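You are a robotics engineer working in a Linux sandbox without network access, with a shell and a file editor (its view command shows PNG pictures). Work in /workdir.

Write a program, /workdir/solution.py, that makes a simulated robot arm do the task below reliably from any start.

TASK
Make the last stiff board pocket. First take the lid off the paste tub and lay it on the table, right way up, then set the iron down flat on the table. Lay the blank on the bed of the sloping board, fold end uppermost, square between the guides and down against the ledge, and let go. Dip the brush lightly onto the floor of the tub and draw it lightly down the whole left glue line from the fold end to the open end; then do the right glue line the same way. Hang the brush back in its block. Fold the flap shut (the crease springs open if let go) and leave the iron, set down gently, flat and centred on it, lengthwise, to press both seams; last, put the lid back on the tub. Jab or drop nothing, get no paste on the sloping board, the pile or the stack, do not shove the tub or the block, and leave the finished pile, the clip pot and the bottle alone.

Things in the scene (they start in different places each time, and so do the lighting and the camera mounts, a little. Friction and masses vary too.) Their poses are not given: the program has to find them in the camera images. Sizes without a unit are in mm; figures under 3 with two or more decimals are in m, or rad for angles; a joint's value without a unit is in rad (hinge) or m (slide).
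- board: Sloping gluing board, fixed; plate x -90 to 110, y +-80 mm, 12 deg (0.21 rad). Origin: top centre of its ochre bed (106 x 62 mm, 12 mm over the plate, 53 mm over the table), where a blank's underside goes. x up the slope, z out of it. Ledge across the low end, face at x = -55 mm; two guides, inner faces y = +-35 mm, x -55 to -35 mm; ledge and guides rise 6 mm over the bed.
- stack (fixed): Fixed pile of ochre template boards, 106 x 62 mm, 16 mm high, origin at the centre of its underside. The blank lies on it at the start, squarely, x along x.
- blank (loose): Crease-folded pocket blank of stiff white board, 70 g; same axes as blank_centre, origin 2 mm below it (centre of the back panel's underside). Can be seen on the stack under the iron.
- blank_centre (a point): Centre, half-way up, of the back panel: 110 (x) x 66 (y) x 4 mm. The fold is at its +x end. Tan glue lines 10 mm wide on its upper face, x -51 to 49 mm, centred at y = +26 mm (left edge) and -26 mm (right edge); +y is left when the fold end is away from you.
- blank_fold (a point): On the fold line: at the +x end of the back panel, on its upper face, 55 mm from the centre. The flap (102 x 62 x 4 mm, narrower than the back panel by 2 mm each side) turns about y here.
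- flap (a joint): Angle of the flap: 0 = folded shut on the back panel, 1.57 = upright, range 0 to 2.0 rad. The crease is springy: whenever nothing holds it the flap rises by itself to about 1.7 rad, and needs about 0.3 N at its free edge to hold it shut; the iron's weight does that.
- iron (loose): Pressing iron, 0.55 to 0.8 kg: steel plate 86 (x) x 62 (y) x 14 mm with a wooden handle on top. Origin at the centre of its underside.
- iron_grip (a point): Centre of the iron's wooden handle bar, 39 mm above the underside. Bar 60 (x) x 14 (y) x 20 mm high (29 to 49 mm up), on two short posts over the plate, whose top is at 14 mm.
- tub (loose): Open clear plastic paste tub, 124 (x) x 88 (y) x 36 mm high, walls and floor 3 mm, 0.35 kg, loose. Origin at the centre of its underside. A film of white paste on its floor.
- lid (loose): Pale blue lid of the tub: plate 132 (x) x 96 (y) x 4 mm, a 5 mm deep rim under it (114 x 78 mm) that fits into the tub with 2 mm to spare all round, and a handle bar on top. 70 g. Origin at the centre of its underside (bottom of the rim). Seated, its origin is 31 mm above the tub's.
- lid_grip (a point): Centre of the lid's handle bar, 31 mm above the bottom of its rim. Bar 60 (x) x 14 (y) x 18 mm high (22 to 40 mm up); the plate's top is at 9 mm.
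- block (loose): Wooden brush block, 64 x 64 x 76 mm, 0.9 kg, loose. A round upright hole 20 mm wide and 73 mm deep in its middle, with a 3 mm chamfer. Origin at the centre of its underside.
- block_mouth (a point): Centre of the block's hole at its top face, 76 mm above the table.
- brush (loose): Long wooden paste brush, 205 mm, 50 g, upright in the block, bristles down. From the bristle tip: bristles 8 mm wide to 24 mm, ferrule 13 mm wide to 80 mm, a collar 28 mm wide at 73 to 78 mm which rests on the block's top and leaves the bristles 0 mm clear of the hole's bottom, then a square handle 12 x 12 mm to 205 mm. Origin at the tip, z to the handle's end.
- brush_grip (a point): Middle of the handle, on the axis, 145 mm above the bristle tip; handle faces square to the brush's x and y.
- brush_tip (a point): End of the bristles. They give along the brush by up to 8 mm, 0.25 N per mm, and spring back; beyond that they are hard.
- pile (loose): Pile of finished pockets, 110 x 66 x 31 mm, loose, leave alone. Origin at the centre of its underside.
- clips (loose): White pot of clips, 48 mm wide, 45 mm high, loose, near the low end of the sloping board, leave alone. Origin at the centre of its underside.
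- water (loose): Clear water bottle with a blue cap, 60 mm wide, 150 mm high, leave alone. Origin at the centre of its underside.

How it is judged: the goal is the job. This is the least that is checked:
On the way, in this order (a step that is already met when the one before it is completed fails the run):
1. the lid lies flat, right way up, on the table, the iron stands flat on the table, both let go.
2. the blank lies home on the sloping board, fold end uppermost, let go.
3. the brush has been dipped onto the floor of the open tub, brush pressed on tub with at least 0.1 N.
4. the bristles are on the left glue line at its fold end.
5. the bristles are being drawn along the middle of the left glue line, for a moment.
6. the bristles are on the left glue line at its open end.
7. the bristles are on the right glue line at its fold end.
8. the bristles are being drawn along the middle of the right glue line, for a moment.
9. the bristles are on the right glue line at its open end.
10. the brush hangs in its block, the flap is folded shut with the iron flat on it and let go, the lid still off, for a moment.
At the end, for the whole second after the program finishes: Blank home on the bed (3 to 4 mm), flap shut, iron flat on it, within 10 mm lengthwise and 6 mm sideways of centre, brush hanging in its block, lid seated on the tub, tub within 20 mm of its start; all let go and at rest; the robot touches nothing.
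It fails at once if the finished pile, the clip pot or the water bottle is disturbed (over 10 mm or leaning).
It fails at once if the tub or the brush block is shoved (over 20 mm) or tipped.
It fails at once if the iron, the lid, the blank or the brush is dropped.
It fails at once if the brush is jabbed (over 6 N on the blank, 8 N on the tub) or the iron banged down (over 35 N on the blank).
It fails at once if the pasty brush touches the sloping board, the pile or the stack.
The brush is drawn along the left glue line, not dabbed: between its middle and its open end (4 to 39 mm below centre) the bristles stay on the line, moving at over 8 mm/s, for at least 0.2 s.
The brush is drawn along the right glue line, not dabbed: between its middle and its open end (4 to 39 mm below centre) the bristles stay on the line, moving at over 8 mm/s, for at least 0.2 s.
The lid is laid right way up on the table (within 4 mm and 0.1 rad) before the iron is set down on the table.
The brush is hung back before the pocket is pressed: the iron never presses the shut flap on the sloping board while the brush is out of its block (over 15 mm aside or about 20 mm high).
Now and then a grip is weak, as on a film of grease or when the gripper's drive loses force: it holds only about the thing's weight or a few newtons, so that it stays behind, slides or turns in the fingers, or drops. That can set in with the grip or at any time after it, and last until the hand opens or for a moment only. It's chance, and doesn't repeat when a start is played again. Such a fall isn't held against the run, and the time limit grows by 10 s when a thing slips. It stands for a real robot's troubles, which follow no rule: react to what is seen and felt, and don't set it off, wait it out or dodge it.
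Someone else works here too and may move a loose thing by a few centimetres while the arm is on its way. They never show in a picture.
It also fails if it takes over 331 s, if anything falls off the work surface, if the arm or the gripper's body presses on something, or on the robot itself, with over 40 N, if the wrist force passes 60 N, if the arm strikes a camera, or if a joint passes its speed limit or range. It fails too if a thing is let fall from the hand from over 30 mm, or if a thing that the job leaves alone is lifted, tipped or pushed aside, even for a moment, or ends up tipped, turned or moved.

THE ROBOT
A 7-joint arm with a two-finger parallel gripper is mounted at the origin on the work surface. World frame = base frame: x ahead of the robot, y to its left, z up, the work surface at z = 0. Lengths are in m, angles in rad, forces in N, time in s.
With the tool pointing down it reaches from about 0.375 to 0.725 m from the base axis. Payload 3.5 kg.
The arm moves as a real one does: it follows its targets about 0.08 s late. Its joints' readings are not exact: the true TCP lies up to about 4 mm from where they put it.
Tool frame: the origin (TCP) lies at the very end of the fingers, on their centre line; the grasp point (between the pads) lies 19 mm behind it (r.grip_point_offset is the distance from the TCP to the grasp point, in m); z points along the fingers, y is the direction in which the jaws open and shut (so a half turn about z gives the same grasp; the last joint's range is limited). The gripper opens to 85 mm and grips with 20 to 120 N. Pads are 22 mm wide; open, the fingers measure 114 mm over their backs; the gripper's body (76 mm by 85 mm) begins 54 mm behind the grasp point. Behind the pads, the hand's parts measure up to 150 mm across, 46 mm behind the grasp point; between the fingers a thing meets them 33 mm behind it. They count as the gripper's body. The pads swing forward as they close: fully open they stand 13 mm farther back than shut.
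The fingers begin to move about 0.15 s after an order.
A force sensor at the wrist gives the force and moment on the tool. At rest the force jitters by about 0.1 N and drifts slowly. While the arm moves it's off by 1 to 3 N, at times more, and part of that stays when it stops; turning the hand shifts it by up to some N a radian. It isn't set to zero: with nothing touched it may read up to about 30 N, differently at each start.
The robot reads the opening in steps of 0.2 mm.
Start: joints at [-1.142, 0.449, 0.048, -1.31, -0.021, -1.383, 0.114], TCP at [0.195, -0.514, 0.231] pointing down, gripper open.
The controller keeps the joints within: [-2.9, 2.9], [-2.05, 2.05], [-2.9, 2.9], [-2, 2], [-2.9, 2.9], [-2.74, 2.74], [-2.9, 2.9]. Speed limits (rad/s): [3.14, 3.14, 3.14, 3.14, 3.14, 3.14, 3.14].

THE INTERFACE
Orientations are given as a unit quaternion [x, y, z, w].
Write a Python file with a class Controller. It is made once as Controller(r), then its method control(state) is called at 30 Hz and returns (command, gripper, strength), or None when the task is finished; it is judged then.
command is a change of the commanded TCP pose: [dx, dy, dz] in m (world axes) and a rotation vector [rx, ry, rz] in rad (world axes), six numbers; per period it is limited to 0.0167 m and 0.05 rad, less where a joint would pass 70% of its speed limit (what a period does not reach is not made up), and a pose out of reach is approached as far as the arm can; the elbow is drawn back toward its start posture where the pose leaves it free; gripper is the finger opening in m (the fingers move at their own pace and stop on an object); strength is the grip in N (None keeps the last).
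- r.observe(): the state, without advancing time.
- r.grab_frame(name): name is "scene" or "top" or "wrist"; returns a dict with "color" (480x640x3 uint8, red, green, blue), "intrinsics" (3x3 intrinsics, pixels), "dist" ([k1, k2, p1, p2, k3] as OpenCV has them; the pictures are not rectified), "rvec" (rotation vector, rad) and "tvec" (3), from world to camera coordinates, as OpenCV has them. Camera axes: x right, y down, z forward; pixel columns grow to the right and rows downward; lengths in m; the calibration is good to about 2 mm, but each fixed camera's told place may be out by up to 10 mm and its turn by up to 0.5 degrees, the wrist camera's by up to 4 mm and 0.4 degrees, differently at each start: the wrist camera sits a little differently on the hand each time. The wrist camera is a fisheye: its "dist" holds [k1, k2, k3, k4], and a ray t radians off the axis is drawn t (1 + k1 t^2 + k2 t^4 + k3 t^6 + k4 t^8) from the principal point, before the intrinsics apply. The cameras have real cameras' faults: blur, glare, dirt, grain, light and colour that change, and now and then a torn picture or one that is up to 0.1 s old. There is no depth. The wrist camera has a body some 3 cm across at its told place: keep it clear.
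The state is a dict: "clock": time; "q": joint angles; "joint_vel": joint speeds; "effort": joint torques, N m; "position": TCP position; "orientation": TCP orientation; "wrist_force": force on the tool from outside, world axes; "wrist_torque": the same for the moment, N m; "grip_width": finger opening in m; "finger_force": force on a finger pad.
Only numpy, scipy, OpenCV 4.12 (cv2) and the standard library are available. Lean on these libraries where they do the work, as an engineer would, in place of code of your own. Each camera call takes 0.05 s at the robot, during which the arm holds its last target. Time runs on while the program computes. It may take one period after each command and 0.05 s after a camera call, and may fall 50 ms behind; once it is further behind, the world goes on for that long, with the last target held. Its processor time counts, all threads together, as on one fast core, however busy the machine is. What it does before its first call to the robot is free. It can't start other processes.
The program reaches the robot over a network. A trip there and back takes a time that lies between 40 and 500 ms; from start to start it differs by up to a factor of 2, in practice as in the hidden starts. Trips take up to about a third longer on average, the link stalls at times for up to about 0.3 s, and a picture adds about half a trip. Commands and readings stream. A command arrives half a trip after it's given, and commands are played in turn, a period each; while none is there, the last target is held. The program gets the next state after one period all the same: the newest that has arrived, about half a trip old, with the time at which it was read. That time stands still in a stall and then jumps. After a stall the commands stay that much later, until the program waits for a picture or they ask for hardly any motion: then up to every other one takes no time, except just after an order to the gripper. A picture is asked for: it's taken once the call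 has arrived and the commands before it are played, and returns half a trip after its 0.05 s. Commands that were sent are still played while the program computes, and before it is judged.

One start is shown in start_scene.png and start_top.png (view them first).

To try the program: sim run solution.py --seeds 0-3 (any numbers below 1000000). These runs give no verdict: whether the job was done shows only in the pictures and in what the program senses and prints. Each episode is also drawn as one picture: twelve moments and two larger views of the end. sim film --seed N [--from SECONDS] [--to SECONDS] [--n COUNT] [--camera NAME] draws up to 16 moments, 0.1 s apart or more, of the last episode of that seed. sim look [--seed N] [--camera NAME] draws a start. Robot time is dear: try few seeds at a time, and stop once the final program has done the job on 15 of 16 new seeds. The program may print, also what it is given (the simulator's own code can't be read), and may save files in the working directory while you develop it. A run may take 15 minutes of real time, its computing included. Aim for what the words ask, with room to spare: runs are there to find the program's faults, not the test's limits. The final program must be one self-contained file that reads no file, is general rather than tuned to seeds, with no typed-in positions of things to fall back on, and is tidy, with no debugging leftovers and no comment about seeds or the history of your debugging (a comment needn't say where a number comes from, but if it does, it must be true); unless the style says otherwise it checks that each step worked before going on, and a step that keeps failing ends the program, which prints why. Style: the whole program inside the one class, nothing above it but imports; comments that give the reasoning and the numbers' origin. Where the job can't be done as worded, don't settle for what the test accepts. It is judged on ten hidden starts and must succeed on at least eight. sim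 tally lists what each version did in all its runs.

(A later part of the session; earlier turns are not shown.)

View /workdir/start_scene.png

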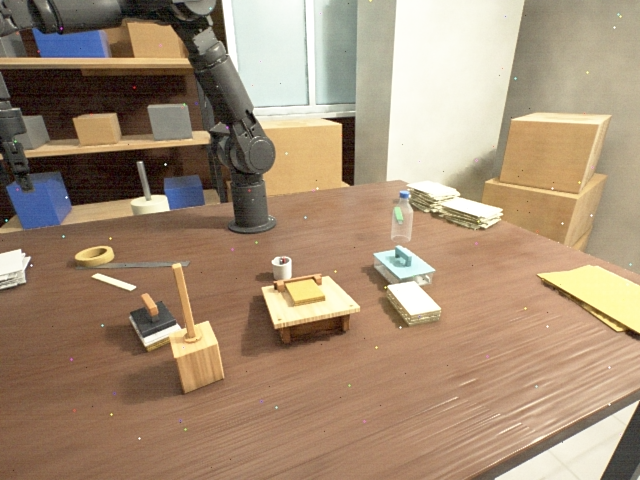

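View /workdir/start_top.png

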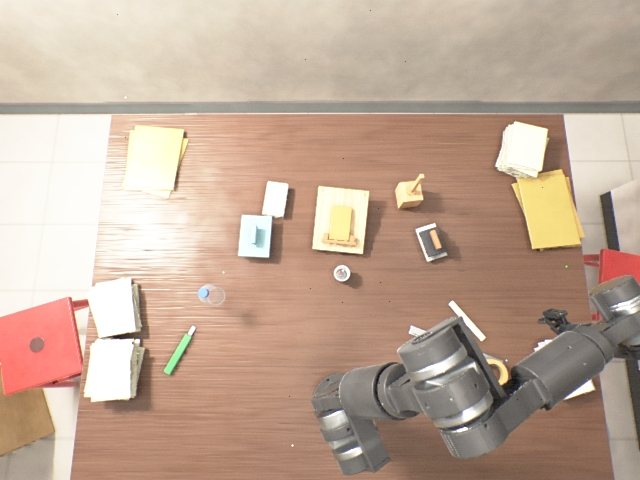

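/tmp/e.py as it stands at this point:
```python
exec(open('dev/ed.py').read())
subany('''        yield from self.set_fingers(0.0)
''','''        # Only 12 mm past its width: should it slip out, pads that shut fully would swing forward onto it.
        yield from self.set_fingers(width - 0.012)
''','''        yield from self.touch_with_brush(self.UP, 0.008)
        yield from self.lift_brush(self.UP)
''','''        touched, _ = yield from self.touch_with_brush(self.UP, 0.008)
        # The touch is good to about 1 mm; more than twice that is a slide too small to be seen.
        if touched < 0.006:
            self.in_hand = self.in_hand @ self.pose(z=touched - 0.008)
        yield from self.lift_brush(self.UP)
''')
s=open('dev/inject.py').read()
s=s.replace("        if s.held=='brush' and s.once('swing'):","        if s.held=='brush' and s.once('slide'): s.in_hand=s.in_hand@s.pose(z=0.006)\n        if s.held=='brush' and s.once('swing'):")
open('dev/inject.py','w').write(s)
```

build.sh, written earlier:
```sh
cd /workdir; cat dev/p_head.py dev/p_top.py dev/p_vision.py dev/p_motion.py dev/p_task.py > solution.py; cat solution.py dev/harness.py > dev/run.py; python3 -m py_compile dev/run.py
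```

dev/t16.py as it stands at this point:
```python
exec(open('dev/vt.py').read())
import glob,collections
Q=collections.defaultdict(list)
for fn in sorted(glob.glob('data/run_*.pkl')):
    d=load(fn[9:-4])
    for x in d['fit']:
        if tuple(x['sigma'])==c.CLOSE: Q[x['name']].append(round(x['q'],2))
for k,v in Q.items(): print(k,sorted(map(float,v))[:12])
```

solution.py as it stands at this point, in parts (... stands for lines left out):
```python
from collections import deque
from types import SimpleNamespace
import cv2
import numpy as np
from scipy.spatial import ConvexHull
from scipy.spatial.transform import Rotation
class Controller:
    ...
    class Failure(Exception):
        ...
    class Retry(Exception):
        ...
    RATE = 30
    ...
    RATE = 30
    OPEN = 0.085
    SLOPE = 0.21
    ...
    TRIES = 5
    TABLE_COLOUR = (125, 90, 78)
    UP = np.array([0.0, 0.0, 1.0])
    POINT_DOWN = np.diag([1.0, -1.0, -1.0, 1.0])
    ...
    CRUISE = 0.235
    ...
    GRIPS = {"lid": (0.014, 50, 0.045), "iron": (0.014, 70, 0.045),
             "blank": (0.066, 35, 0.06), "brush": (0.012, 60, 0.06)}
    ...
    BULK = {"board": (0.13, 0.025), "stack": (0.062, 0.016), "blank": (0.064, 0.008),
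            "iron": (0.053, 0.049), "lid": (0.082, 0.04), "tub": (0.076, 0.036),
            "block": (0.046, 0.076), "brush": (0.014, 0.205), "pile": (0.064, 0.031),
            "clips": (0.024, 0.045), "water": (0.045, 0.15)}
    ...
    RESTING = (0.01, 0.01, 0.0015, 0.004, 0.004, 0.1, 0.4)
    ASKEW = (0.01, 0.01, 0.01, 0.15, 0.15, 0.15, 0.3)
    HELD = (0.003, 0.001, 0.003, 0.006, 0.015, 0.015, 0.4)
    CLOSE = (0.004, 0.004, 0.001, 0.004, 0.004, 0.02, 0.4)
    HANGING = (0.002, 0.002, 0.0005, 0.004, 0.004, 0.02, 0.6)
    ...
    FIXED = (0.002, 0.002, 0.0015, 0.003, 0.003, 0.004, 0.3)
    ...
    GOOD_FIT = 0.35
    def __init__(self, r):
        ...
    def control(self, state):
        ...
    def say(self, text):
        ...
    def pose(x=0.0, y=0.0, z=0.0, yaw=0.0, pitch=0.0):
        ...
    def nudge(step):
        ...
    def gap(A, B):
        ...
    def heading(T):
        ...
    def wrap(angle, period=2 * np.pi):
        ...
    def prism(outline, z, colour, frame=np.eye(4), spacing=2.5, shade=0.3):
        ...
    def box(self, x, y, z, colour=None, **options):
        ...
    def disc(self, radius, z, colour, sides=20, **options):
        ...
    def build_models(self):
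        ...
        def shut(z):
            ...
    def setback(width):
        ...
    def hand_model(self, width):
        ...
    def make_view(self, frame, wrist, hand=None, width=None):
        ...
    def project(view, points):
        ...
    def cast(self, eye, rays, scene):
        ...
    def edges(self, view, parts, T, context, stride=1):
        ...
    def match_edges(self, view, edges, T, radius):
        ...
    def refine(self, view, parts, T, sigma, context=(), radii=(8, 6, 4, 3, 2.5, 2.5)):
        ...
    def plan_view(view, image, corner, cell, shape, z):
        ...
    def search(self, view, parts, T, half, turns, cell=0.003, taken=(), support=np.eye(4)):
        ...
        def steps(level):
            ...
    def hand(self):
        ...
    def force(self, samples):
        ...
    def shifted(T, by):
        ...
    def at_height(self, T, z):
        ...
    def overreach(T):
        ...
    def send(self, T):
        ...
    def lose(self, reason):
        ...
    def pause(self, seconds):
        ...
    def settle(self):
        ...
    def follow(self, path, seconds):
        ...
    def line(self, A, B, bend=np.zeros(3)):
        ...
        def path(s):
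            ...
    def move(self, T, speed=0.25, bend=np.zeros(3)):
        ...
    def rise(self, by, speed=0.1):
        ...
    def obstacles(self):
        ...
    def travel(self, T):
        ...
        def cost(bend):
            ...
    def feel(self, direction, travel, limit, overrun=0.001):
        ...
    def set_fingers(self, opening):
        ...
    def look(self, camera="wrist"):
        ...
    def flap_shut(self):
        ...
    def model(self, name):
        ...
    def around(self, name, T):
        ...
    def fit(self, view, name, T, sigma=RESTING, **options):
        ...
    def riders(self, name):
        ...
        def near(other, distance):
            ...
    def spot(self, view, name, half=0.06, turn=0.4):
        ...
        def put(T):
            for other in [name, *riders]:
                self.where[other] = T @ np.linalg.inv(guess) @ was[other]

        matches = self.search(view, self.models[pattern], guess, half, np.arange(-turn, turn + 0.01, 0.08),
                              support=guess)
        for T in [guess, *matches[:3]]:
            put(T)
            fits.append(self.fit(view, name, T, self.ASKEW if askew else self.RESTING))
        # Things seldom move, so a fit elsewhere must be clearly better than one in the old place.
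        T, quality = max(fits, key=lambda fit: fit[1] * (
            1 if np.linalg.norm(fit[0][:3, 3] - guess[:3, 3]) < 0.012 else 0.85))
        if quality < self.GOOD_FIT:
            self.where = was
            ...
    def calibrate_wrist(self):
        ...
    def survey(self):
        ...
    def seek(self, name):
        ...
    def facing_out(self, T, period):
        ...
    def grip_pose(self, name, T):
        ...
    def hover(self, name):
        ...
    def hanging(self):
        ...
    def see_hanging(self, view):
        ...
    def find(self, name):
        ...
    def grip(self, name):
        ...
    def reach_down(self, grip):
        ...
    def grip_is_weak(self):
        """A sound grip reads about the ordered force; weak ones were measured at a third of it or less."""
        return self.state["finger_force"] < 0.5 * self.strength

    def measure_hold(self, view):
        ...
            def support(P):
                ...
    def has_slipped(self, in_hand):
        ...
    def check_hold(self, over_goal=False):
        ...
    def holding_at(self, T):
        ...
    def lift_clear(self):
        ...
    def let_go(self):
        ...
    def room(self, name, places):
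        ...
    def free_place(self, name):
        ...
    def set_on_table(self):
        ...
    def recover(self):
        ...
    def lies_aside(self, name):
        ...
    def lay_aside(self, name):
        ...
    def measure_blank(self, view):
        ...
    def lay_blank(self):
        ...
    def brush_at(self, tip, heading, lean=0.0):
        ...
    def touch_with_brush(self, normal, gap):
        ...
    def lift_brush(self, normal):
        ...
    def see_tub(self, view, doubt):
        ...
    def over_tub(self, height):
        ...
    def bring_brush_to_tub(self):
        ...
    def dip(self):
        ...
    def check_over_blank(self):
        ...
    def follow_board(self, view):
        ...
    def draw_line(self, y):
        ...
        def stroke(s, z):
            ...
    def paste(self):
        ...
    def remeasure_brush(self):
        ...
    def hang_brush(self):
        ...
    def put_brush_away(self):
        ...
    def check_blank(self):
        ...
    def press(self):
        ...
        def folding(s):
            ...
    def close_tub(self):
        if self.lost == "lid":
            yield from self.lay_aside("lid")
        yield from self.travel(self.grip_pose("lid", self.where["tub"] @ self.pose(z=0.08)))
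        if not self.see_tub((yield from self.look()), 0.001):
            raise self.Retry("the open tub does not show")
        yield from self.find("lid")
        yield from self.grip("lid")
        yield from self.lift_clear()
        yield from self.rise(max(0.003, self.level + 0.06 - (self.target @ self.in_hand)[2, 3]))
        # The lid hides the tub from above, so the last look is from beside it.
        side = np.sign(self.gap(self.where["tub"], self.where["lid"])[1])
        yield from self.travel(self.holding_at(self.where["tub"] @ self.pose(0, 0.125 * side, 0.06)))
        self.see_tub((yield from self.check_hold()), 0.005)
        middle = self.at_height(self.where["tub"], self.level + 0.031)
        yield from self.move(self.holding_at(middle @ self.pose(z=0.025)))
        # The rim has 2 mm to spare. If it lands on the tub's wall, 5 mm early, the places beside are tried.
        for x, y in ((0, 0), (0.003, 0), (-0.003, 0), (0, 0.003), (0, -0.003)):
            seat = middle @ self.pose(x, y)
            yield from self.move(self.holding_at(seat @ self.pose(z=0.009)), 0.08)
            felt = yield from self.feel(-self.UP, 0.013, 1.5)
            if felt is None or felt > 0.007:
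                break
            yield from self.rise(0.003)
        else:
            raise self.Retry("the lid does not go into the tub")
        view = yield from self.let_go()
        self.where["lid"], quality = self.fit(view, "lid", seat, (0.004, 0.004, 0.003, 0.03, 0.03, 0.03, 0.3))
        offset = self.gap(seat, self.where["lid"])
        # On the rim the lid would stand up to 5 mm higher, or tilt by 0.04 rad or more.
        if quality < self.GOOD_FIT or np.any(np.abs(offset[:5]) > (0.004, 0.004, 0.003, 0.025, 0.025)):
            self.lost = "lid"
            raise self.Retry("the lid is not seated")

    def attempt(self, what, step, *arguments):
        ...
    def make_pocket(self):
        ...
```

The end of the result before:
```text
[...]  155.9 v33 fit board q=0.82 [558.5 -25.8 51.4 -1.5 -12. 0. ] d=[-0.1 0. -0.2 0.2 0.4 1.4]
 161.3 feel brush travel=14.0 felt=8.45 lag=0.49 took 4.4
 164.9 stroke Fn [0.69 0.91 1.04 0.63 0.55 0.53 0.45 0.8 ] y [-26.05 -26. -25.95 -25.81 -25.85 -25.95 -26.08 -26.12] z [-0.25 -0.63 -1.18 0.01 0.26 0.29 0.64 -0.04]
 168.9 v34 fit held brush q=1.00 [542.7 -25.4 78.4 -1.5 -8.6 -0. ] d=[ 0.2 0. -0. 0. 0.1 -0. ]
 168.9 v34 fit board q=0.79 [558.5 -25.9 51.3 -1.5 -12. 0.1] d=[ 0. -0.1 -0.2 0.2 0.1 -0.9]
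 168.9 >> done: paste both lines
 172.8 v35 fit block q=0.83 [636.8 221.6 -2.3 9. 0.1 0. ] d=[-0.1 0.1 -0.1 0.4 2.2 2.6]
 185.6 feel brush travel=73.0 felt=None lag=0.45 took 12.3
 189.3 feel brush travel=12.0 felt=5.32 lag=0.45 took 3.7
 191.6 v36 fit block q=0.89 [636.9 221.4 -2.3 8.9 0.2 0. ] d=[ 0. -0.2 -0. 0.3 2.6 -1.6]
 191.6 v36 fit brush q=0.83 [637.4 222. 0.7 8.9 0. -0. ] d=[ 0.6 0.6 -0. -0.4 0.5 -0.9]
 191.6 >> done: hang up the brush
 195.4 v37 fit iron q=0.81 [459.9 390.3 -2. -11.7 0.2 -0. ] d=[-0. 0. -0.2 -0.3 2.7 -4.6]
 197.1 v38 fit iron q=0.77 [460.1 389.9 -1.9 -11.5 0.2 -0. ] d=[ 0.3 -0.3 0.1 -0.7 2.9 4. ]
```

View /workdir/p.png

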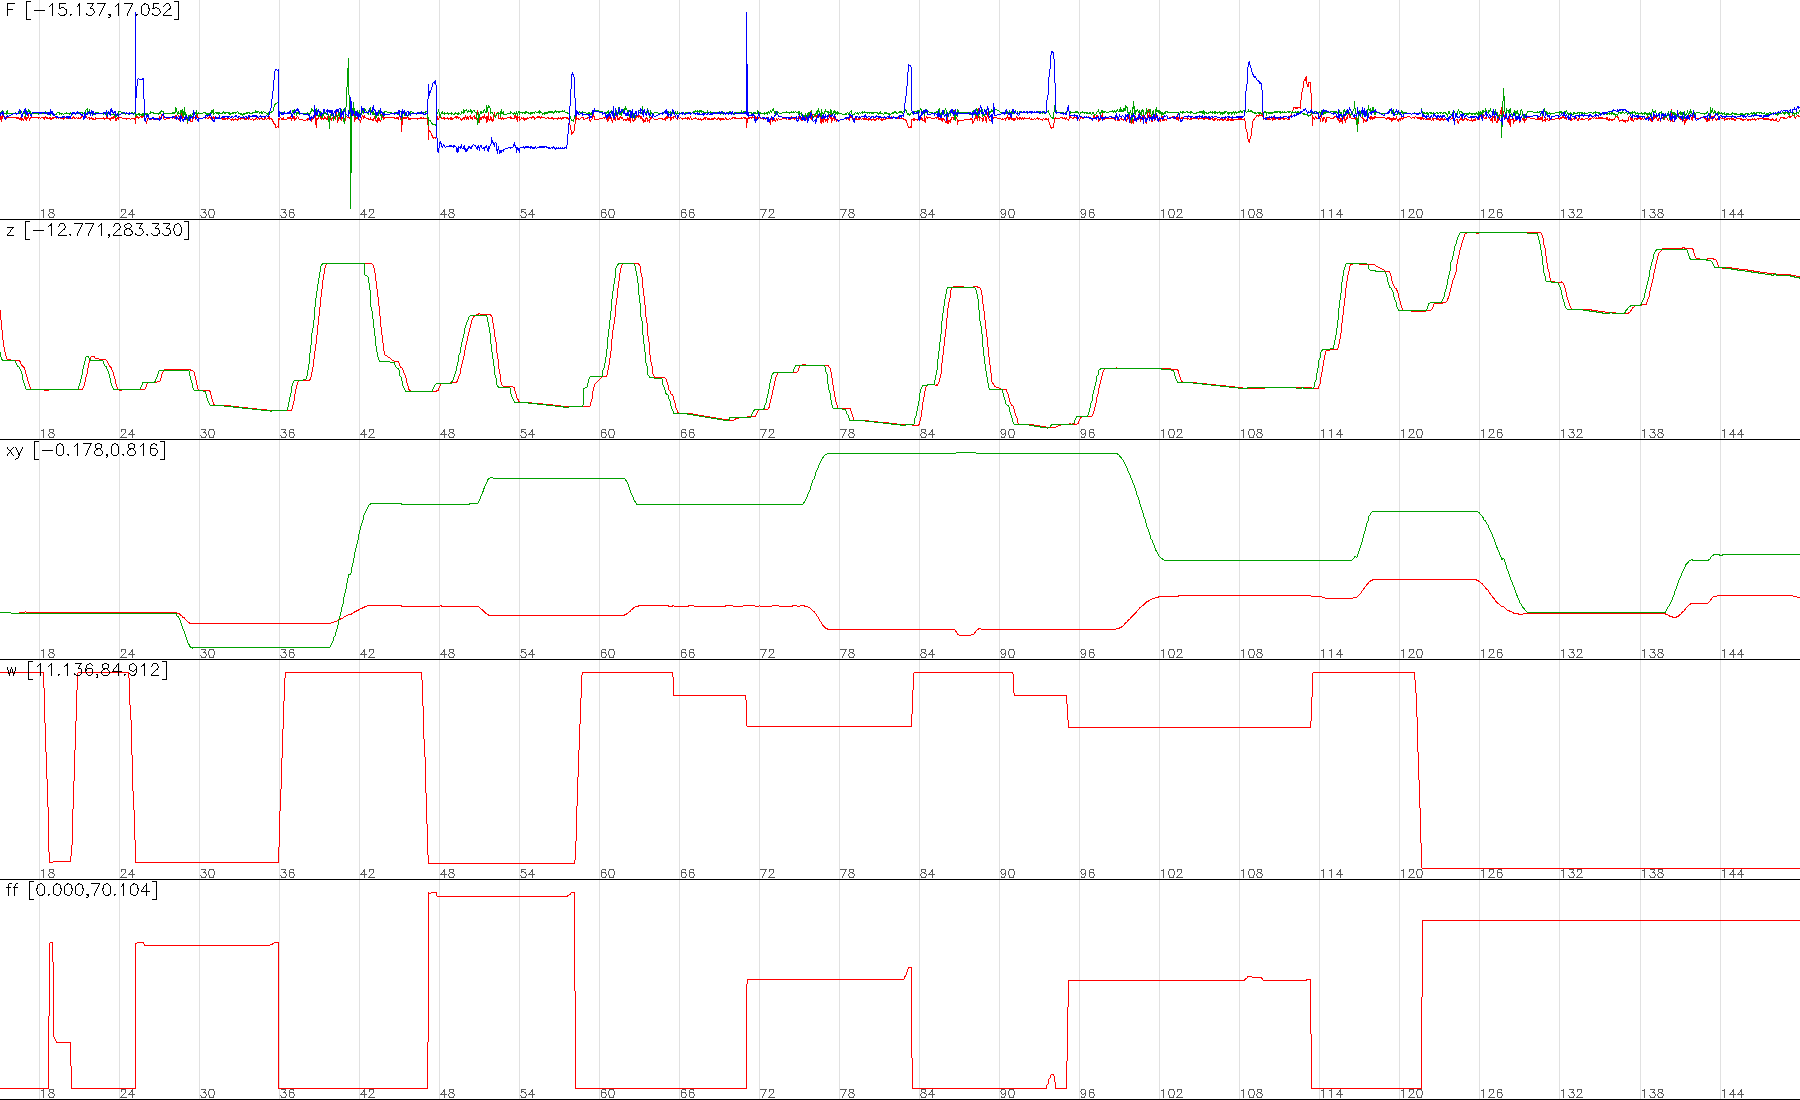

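```bash
cd /workdir && python3 - <<'E'
exec(open('dev/ed.py').read())
subany('''        """A sound grip reads about the ordered force; weak ones were measured at a third of it or less."""
        return self.state["finger_force"] < 0.5 * self.strength''','''        """A sound grip reads about the ordered force, a weak one less than half of it."""
        return self.state["finger_force"] < 0.65 * self.strength''')
E
sh dev/build.sh; awk 'length>115' solution.py; sed -n '/def seek/,/def measure_hold/p' solution.py; md5sum solution.py; sim run solution.py --seeds 200-203 | grep -v "done:"
```

```text
    def seek(self, name):
        """Look for a thing that fell from the hand, on every surface that it may have landed on."""
        last = self.where[name]
        heading = self.heading(last)
        above = self.pose(*last[:2, 3], 0.2, heading) @ self.pose(-0.03) @ self.POINT_DOWN
        yield from self.travel(above)
        view = yield from self.look()
        supports = [self.pose(z=self.level)]
        surfaces = {"lid": {"tub": (0.031,)}, "iron": {"blank": (0.008,), "board": (-0.012,)},
                    "blank": {"stack": (0.016,), "board": (-0.012, 0.0)}}[name]
        supports += [self.where[other] @ self.pose(z=z) for other, heights in surfaces.items() for z in heights
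                     if np.linalg.norm(self.where[other][:2, 3] - last[:2, 3]) < 0.2]
        fits = []
        for support in supports:
            x, y = self.gap(support, last)[:2]
            guess = support @ self.pose(x, y, 0, heading - self.heading(support))
            matches = self.search(view, self.models["back panel" if name == "blank" else name], guess, 0.12,
                                  np.arange(-0.9, 0.91, 0.09), support=support)
            for T in matches[:3]:
                parts, context = self.models[name], self.around(name, T)
                flat, quality = self.refine(view, parts, T, self.RESTING, context)
                # From here the picture hardly tells one height from another, but what lies under the
                # thing's middle does; a seated lid is 5 mm under the tub's top.
                eye = flat[:3, 3] + 0.3 * self.UP
                under = max(self.level, eye[2] - self.cast(eye, -self.UP[None], context)[0][0])
                if abs(flat[2, 3] - under) < 0.008:
                    fits.append((quality, flat))
                # It can lie askew only on or against something, and a freer fit must earn its freedom.
                if self.room(name, T[:2, 3]) < 0:
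                    askew, quality = self.refine(view, parts, T, self.ASKEW, context, (14, 10, 8, 5, 3, 2.5, 2.5))
                    fits.append((quality - 0.12, askew))
        quality, T = max(fits, key=lambda fit: fit[0], default=(0.0, None))
        if quality < self.GOOD_FIT:
            raise self.Retry(f"the {name} is not to be seen")
        self.where[name] = T

    # ------------------------------------------------------------------ handling

    def facing_out(self, T, period):
        """T turned by a multiple of its symmetry so that its x points away from the robot."""
        aside = self.heading(T) - np.arctan2(T[1, 3], T[0, 3])
        return T @ self.pose(yaw=self.wrap(aside, period) - aside)

    def grip_pose(self, name, T):
        if name == "brush":
            # The palm is 33 mm behind the grasp point, so the handle is gripped 23 mm below its end.
            # The hand leans back so that the arm can lift the brush out of a far block.
            return T @ self.pose(z=0.182, pitch=-0.15) @ self.pose(z=-self.grasp_point) @ self.POINT_DOWN
        # The finger tips stay 7 mm over the plates of lid and iron, and pass the blank's underside
        # by 5 mm, where it overhangs the stack and the bed.
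        z = {"lid": 0.016, "iron": 0.021, "blank": -0.005 - self.setback(0.066)}[name]
        return T @ self.pose(z=z) @ self.POINT_DOWN

    def hover(self, name):
        T = self.where[name]
        return self.shifted(self.grip_pose(name, T), self.GRIPS[name][2] * T[:3, 2])

    def hanging(self):
        """The brush's pose when it hangs squarely in the middle of its block."""
        return self.facing_out(self.where["block"], np.pi / 2) @ self.pose(z=0.003)

    def see_hanging(self, view):
        """Fit the brush in its block. Gives whether it shows; in the hand's shadow it may not."""
        T, quality = self.fit(view, "brush", self.hanging(), self.HANGING)
        self.where["brush"] = T if quality > 0.55 else self.hanging()
        return quality > 0.55

    def find(self, name):
        """Hover over a thing and measure it, and again if it was not where it had been."""
        if name == self.lost and name != "brush":
            yield from self.seek(name)
        if name == "brush":
            self.where[name] = self.hanging()
        subject = "block" if name == "brush" else name
        for _ in range(self.TRIES):
            yield from self.travel(self.hover(name))
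            view = yield from self.look()
            moved = self.spot(view, subject)
            if moved is None:
                moved = self.spot(view, subject, half=0.11, turn=0.8)
            if moved is None:
                continue
            if name == "brush":
                self.where[name] = self.hanging()
            if moved < 0.012:
                break
        else:
            self.lost = name
            raise self.Retry(f"the {name} is not where it should be")
        if name == "brush":
            self.see_hanging(view)
        if "blank" in self.riders(name):
            self.where["blank"], _ = self.fit(view, "blank", self.where["blank"])
            self.where["stack"] = self.where["blank"] @ self.pose(z=-0.016)
        self.lost = None

    def grip(self, name):
        """Take hold of a thing that has just been found."""
        width, self.strength, _ = self.GRIPS[name]
        T = self.where[name]
        grip = self.grip_pose(name, T)
        yield from self.move(self.shifted(grip, 0.035 * T[:3, 2]))
        if name == "blank":
            yield from self.reach_down(grip)
        else:
            yield from self.move(grip, 0.08)
        # Someone may have moved it while the hand came down.
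        view = yield from self.look()
        subject = "block" if name == "brush" else name
        seen, quality = self.fit(view, subject, self.where[subject], self.CLOSE)
        if quality < 0.25 or np.linalg.norm(self.gap(self.where[subject], seen)[:3]) > 0.005:
            raise self.Retry(f"the {name} is not between the fingers")
        if quality > 0.55:
            T = self.shifted(T, seen[:3, 3] - self.where[subject][:3, 3])
        # Only 12 mm past its width: should it slip out, pads that shut fully would swing forward onto it.
        yield from self.set_fingers(width - 0.012)
        if abs(self.state["grip_width"] - width) > 0.005:
            raise self.Retry(f"the fingers stopped at {1000 * self.state['grip_width']:.0f} mm on the {name}")
        if self.grip_is_weak():
            raise self.Retry(f"the grip on the {name} is weak")
        self.held, self.held_width, self.brush_moved = name, self.state["grip_width"], False
        # The pads centre the thing and turn it square to them.
        x, _, z, _, pitch, _ = self.gap(self.hand() @ self.POINT_DOWN, T)
        self.in_hand = self.POINT_DOWN @ self.pose(x, 0, z, pitch=pitch)

    def reach_down(self, grip):
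        """Lower the open fingers beside the blank, which may lie on something wider than itself."""
        down, self.opening = grip[:3, 2], 0.076
        # The pads swing forward as they close, so there must be room for that and 1 mm more.
        room = self.setback(0.076) - self.setback(0.066) + 0.001
        start = self.shifted(grip, -0.006 * down)
        yield from self.move(start, 0.08)
        felt = yield from self.feel(down, 0.006 + room, 2.0, 0.0015)
        yield from self.move(grip if felt is None else self.shifted(start, (felt - room) * down))

    def grip_is_weak(self):
        """A sound grip reads about the ordered force, a weak one less than half of it."""
        return self.state["finger_force"] < 0.65 * self.strength

    def measure_hold(self, view):
06024076d66258e85cb45bd1bb0a5bf5  solution.py
seed 200: ran (257.13 s, 2.75 s of it while the program computed)
  peaks (forces smoothed over 0.04 s; joint_speed as a share of its limit): {'wrist_N': 11.03, 'joint_speed': 0.23}
  printed:
     255.4 s  the pocket is made
seed 201: ran (319.19 s, 3.62 s of it while the program computed)
  peaks (forces smoothed over 0.04 s; joint_speed as a share of its limit): {'wrist_N': 11.65, 'joint_speed': 0.27}
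  printed:
     224.9 s  try 1 to close the tub failed: the grip on the lid is weak
     268.5 s  try 2 to close the tub failed: the lid does not go into the tub
     317.6 s  the pocket is made
seed 202: ran (228.92 s, 2.63 s of it while the program computed)
  peaks (forces smoothed over 0.04 s; joint_speed as a share of its limit): {'wrist_N': 10.36, 'joint_speed': 0.32}
  printed:
     227.3 s  the pocket is made
seed 203: ran (284.0 s, 4.0 s of it while the program computed)
  peaks (forces smoothed over 0.04 s; joint_speed as a share of its limit): {'wrist_N': 14.53, 'joint_speed': 0.28}
  printed:
      70.2 s  try 1 to lay the blank on the bed failed: the grip on the blank is weak
     203.8 s  try 1 to press the pocket failed: the iron has moved in the fingers
     282.4 s  the pocket is made
seed 200 drawn, picture: /workdir/pics/film_43_200.png
seed 201 drawn, picture: /workdir/pics/film_43_201.png
seed 202 drawn, picture: /workdir/pics/film_43_202.png
seed 203 drawn, picture: /workdir/pics/film_43_203.png
4 run
```

```bash
cd /workdir && sim film --seed 201 --from 218 --to 270 --n 16 --camera wrist; sim film --seed 203 --from 196 --to 218 --n 16 --camera wrist; sim tally | tail -1
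```

```bash
cd /workdir && cp $(ls -t pics/part_*_201.png | head -1) m.png; cp $(ls -t pics/part_*_203.png | head -1) m2.png
```

View /workdir/m.png

View /workdir/m2.png

```text
picture: /workdir/pics/part_7_201.png
picture: /workdir/pics/part_8_203.png
version 13, solution.py as it stands: 4 runs, on seeds 200-203; peak wrist force 14 N, highest fall 0 mm, largest shift of a thing to be left alone 0 mm
```

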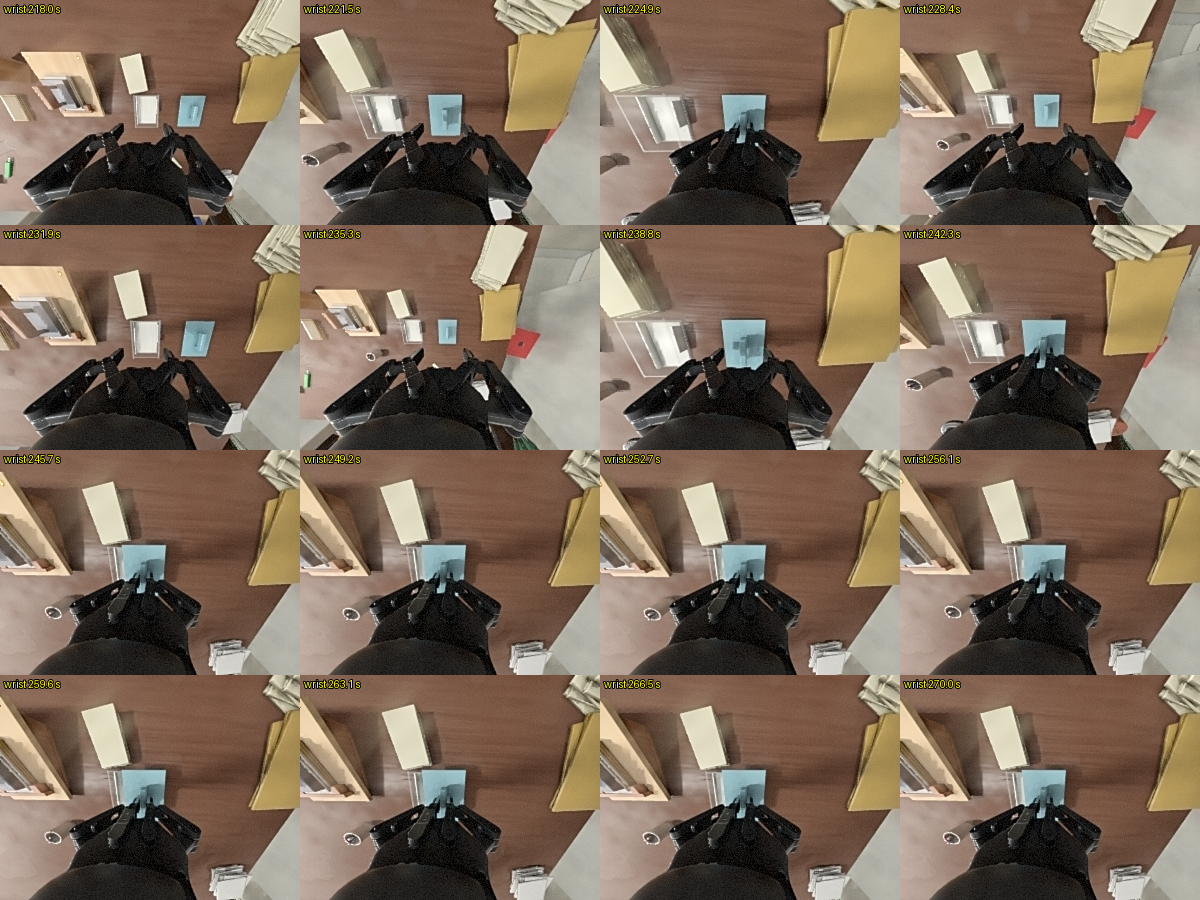

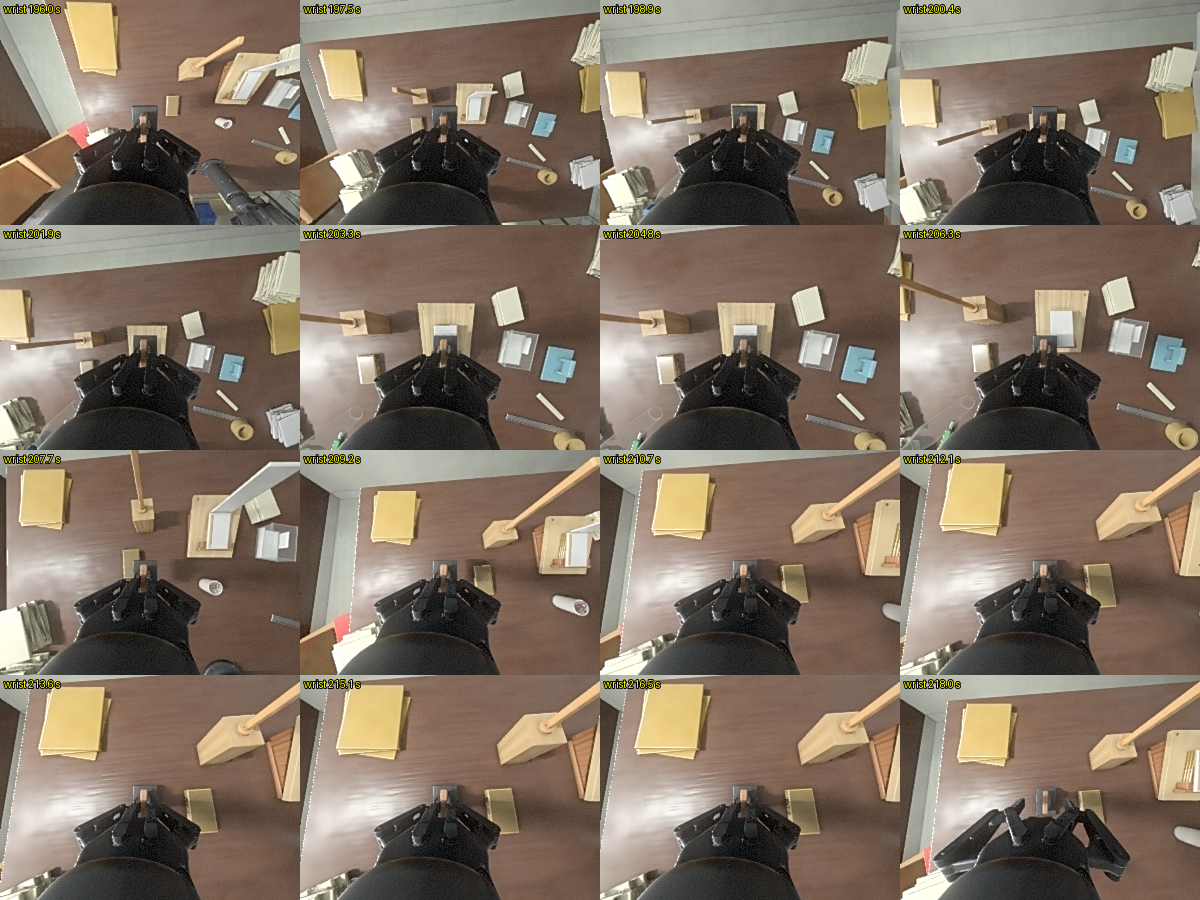

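```bash
cd /workdir && cat > /tmp/e.py <<'E'
exec(open('dev/ed.py').read())
subany('''            put(T)
            fits.append(self.fit(view, name, T, self.ASKEW if askew else self.RESTING))
        # Things seldom move, so a fit elsewhere must be clearly better than one in the old place.
        T, quality = max(fits, key=lambda fit: fit[1] * (
            1 if np.linalg.norm(fit[0][:3, 3] - guess[:3, 3]) < 0.012 else 0.85))
''','''            put(T)
            T, quality = self.fit(view, name, T, self.ASKEW if askew else self.RESTING)
            # The number of matched points counts, or a half hidden pose would win too easily. Things
            # seldom move, so a fit elsewhere must be clearly better than one in the old place.
            matched = quality * len(self.edges(view, self.model(name), T, self.around(name, T)).local)
            elsewhere = np.linalg.norm(T[:3, 3] - guess[:3, 3]) > 0.012
            fits.append((matched * (0.85 if elsewhere else 1), T, quality))
        _, T, quality = max(fits, key=lambda fit: fit[0])
''','''        # The lid hides the tub from above, so the last look is from beside it.
        side = np.sign(self.gap(self.where["tub"], self.where["lid"])[1])
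        yield from self.travel(self.holding_at(self.where["tub"] @ self.pose(0, 0.125 * side, 0.06)))
        self.see_tub((yield from self.check_hold()), 0.005)
        middle = self.at_height(self.where["tub"], self.level + 0.031)
''','''        # The lid hides the tub from above, so the last look is from beside it; again if it has moved.
        side = np.sign(self.gap(self.where["tub"], self.where["lid"])[1])
        for _ in range(self.TRIES):
            tub = self.where["tub"]
            yield from self.travel(self.holding_at(tub @ self.pose(0, 0.125 * side, 0.06)))
            self.see_tub((yield from self.check_hold()), 0.005)
            if np.allclose(tub, self.where["tub"]):
                break
        middle = self.at_height(self.where["tub"], self.level + 0.031)
''')
E
python3 /tmp/e.py; sh dev/build.sh
cat > dev/t17.py <<'E'
# replay every recorded spot() with the true prior and with priors displaced by 3 cm
exec(open('dev/vt.py').read())
import glob
rng=np.random.default_rng(1); n=0; bad=0
for fn in sorted(glob.glob('data/run_*.pkl')):
    tag=fn[9:-4]
    if tag=='9323': continue
    d=load(tag); G={}
    for x in d['fit']:
        if tuple(x['sigma'])==c.RESTING and x['id']>1: G.setdefault((x['id'],x['name']),[]).append(x)
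    for (i,name),xs in G.items():
        if len(xs)<4 or len(xs)>6 or name not in('lid','iron','tub','block','blank') or d['frame'][i].get('lost'): continue
        ref=max(xs,key=lambda x:x['q']); out=[]
        for k in range(2):
            v=mv(d['frame'][i]); a=rng.uniform(0,6.28)
            if name=='brush' or c.held==name: continue
            c.where[name]=xs[0]['T0']; A=c.where[name]; D=A@c.pose(0.03*k*np.cos(a),0.03*k*np.sin(a),0,0.1*k*rng.normal())@np.linalg.inv(A)
            for o in [name,*c.riders(name)]: c.where[o]=D@c.where[o]
            m=c.see_tub(v,0) if name=='tub' else c.spot(v,name) is not None
            e=np.linalg.norm(c.gap(ref['T'],c.where[name])[:2])*1e3 if m else -1; n+=1
            if e>(3 if name!='tub' else 8) or e<0: bad+=1; print(tag,i,name,'k',k,'held',c.held,round(e,1),'refq',round(ref['q'],2))
print(n,bad)
E
python3 dev/t17.py
```

```text
2811 15 blank k 1 held None 50.1 refq 0.69
7112 22 tub k 1 held brush 25.9 refq 0.64
390 2
```

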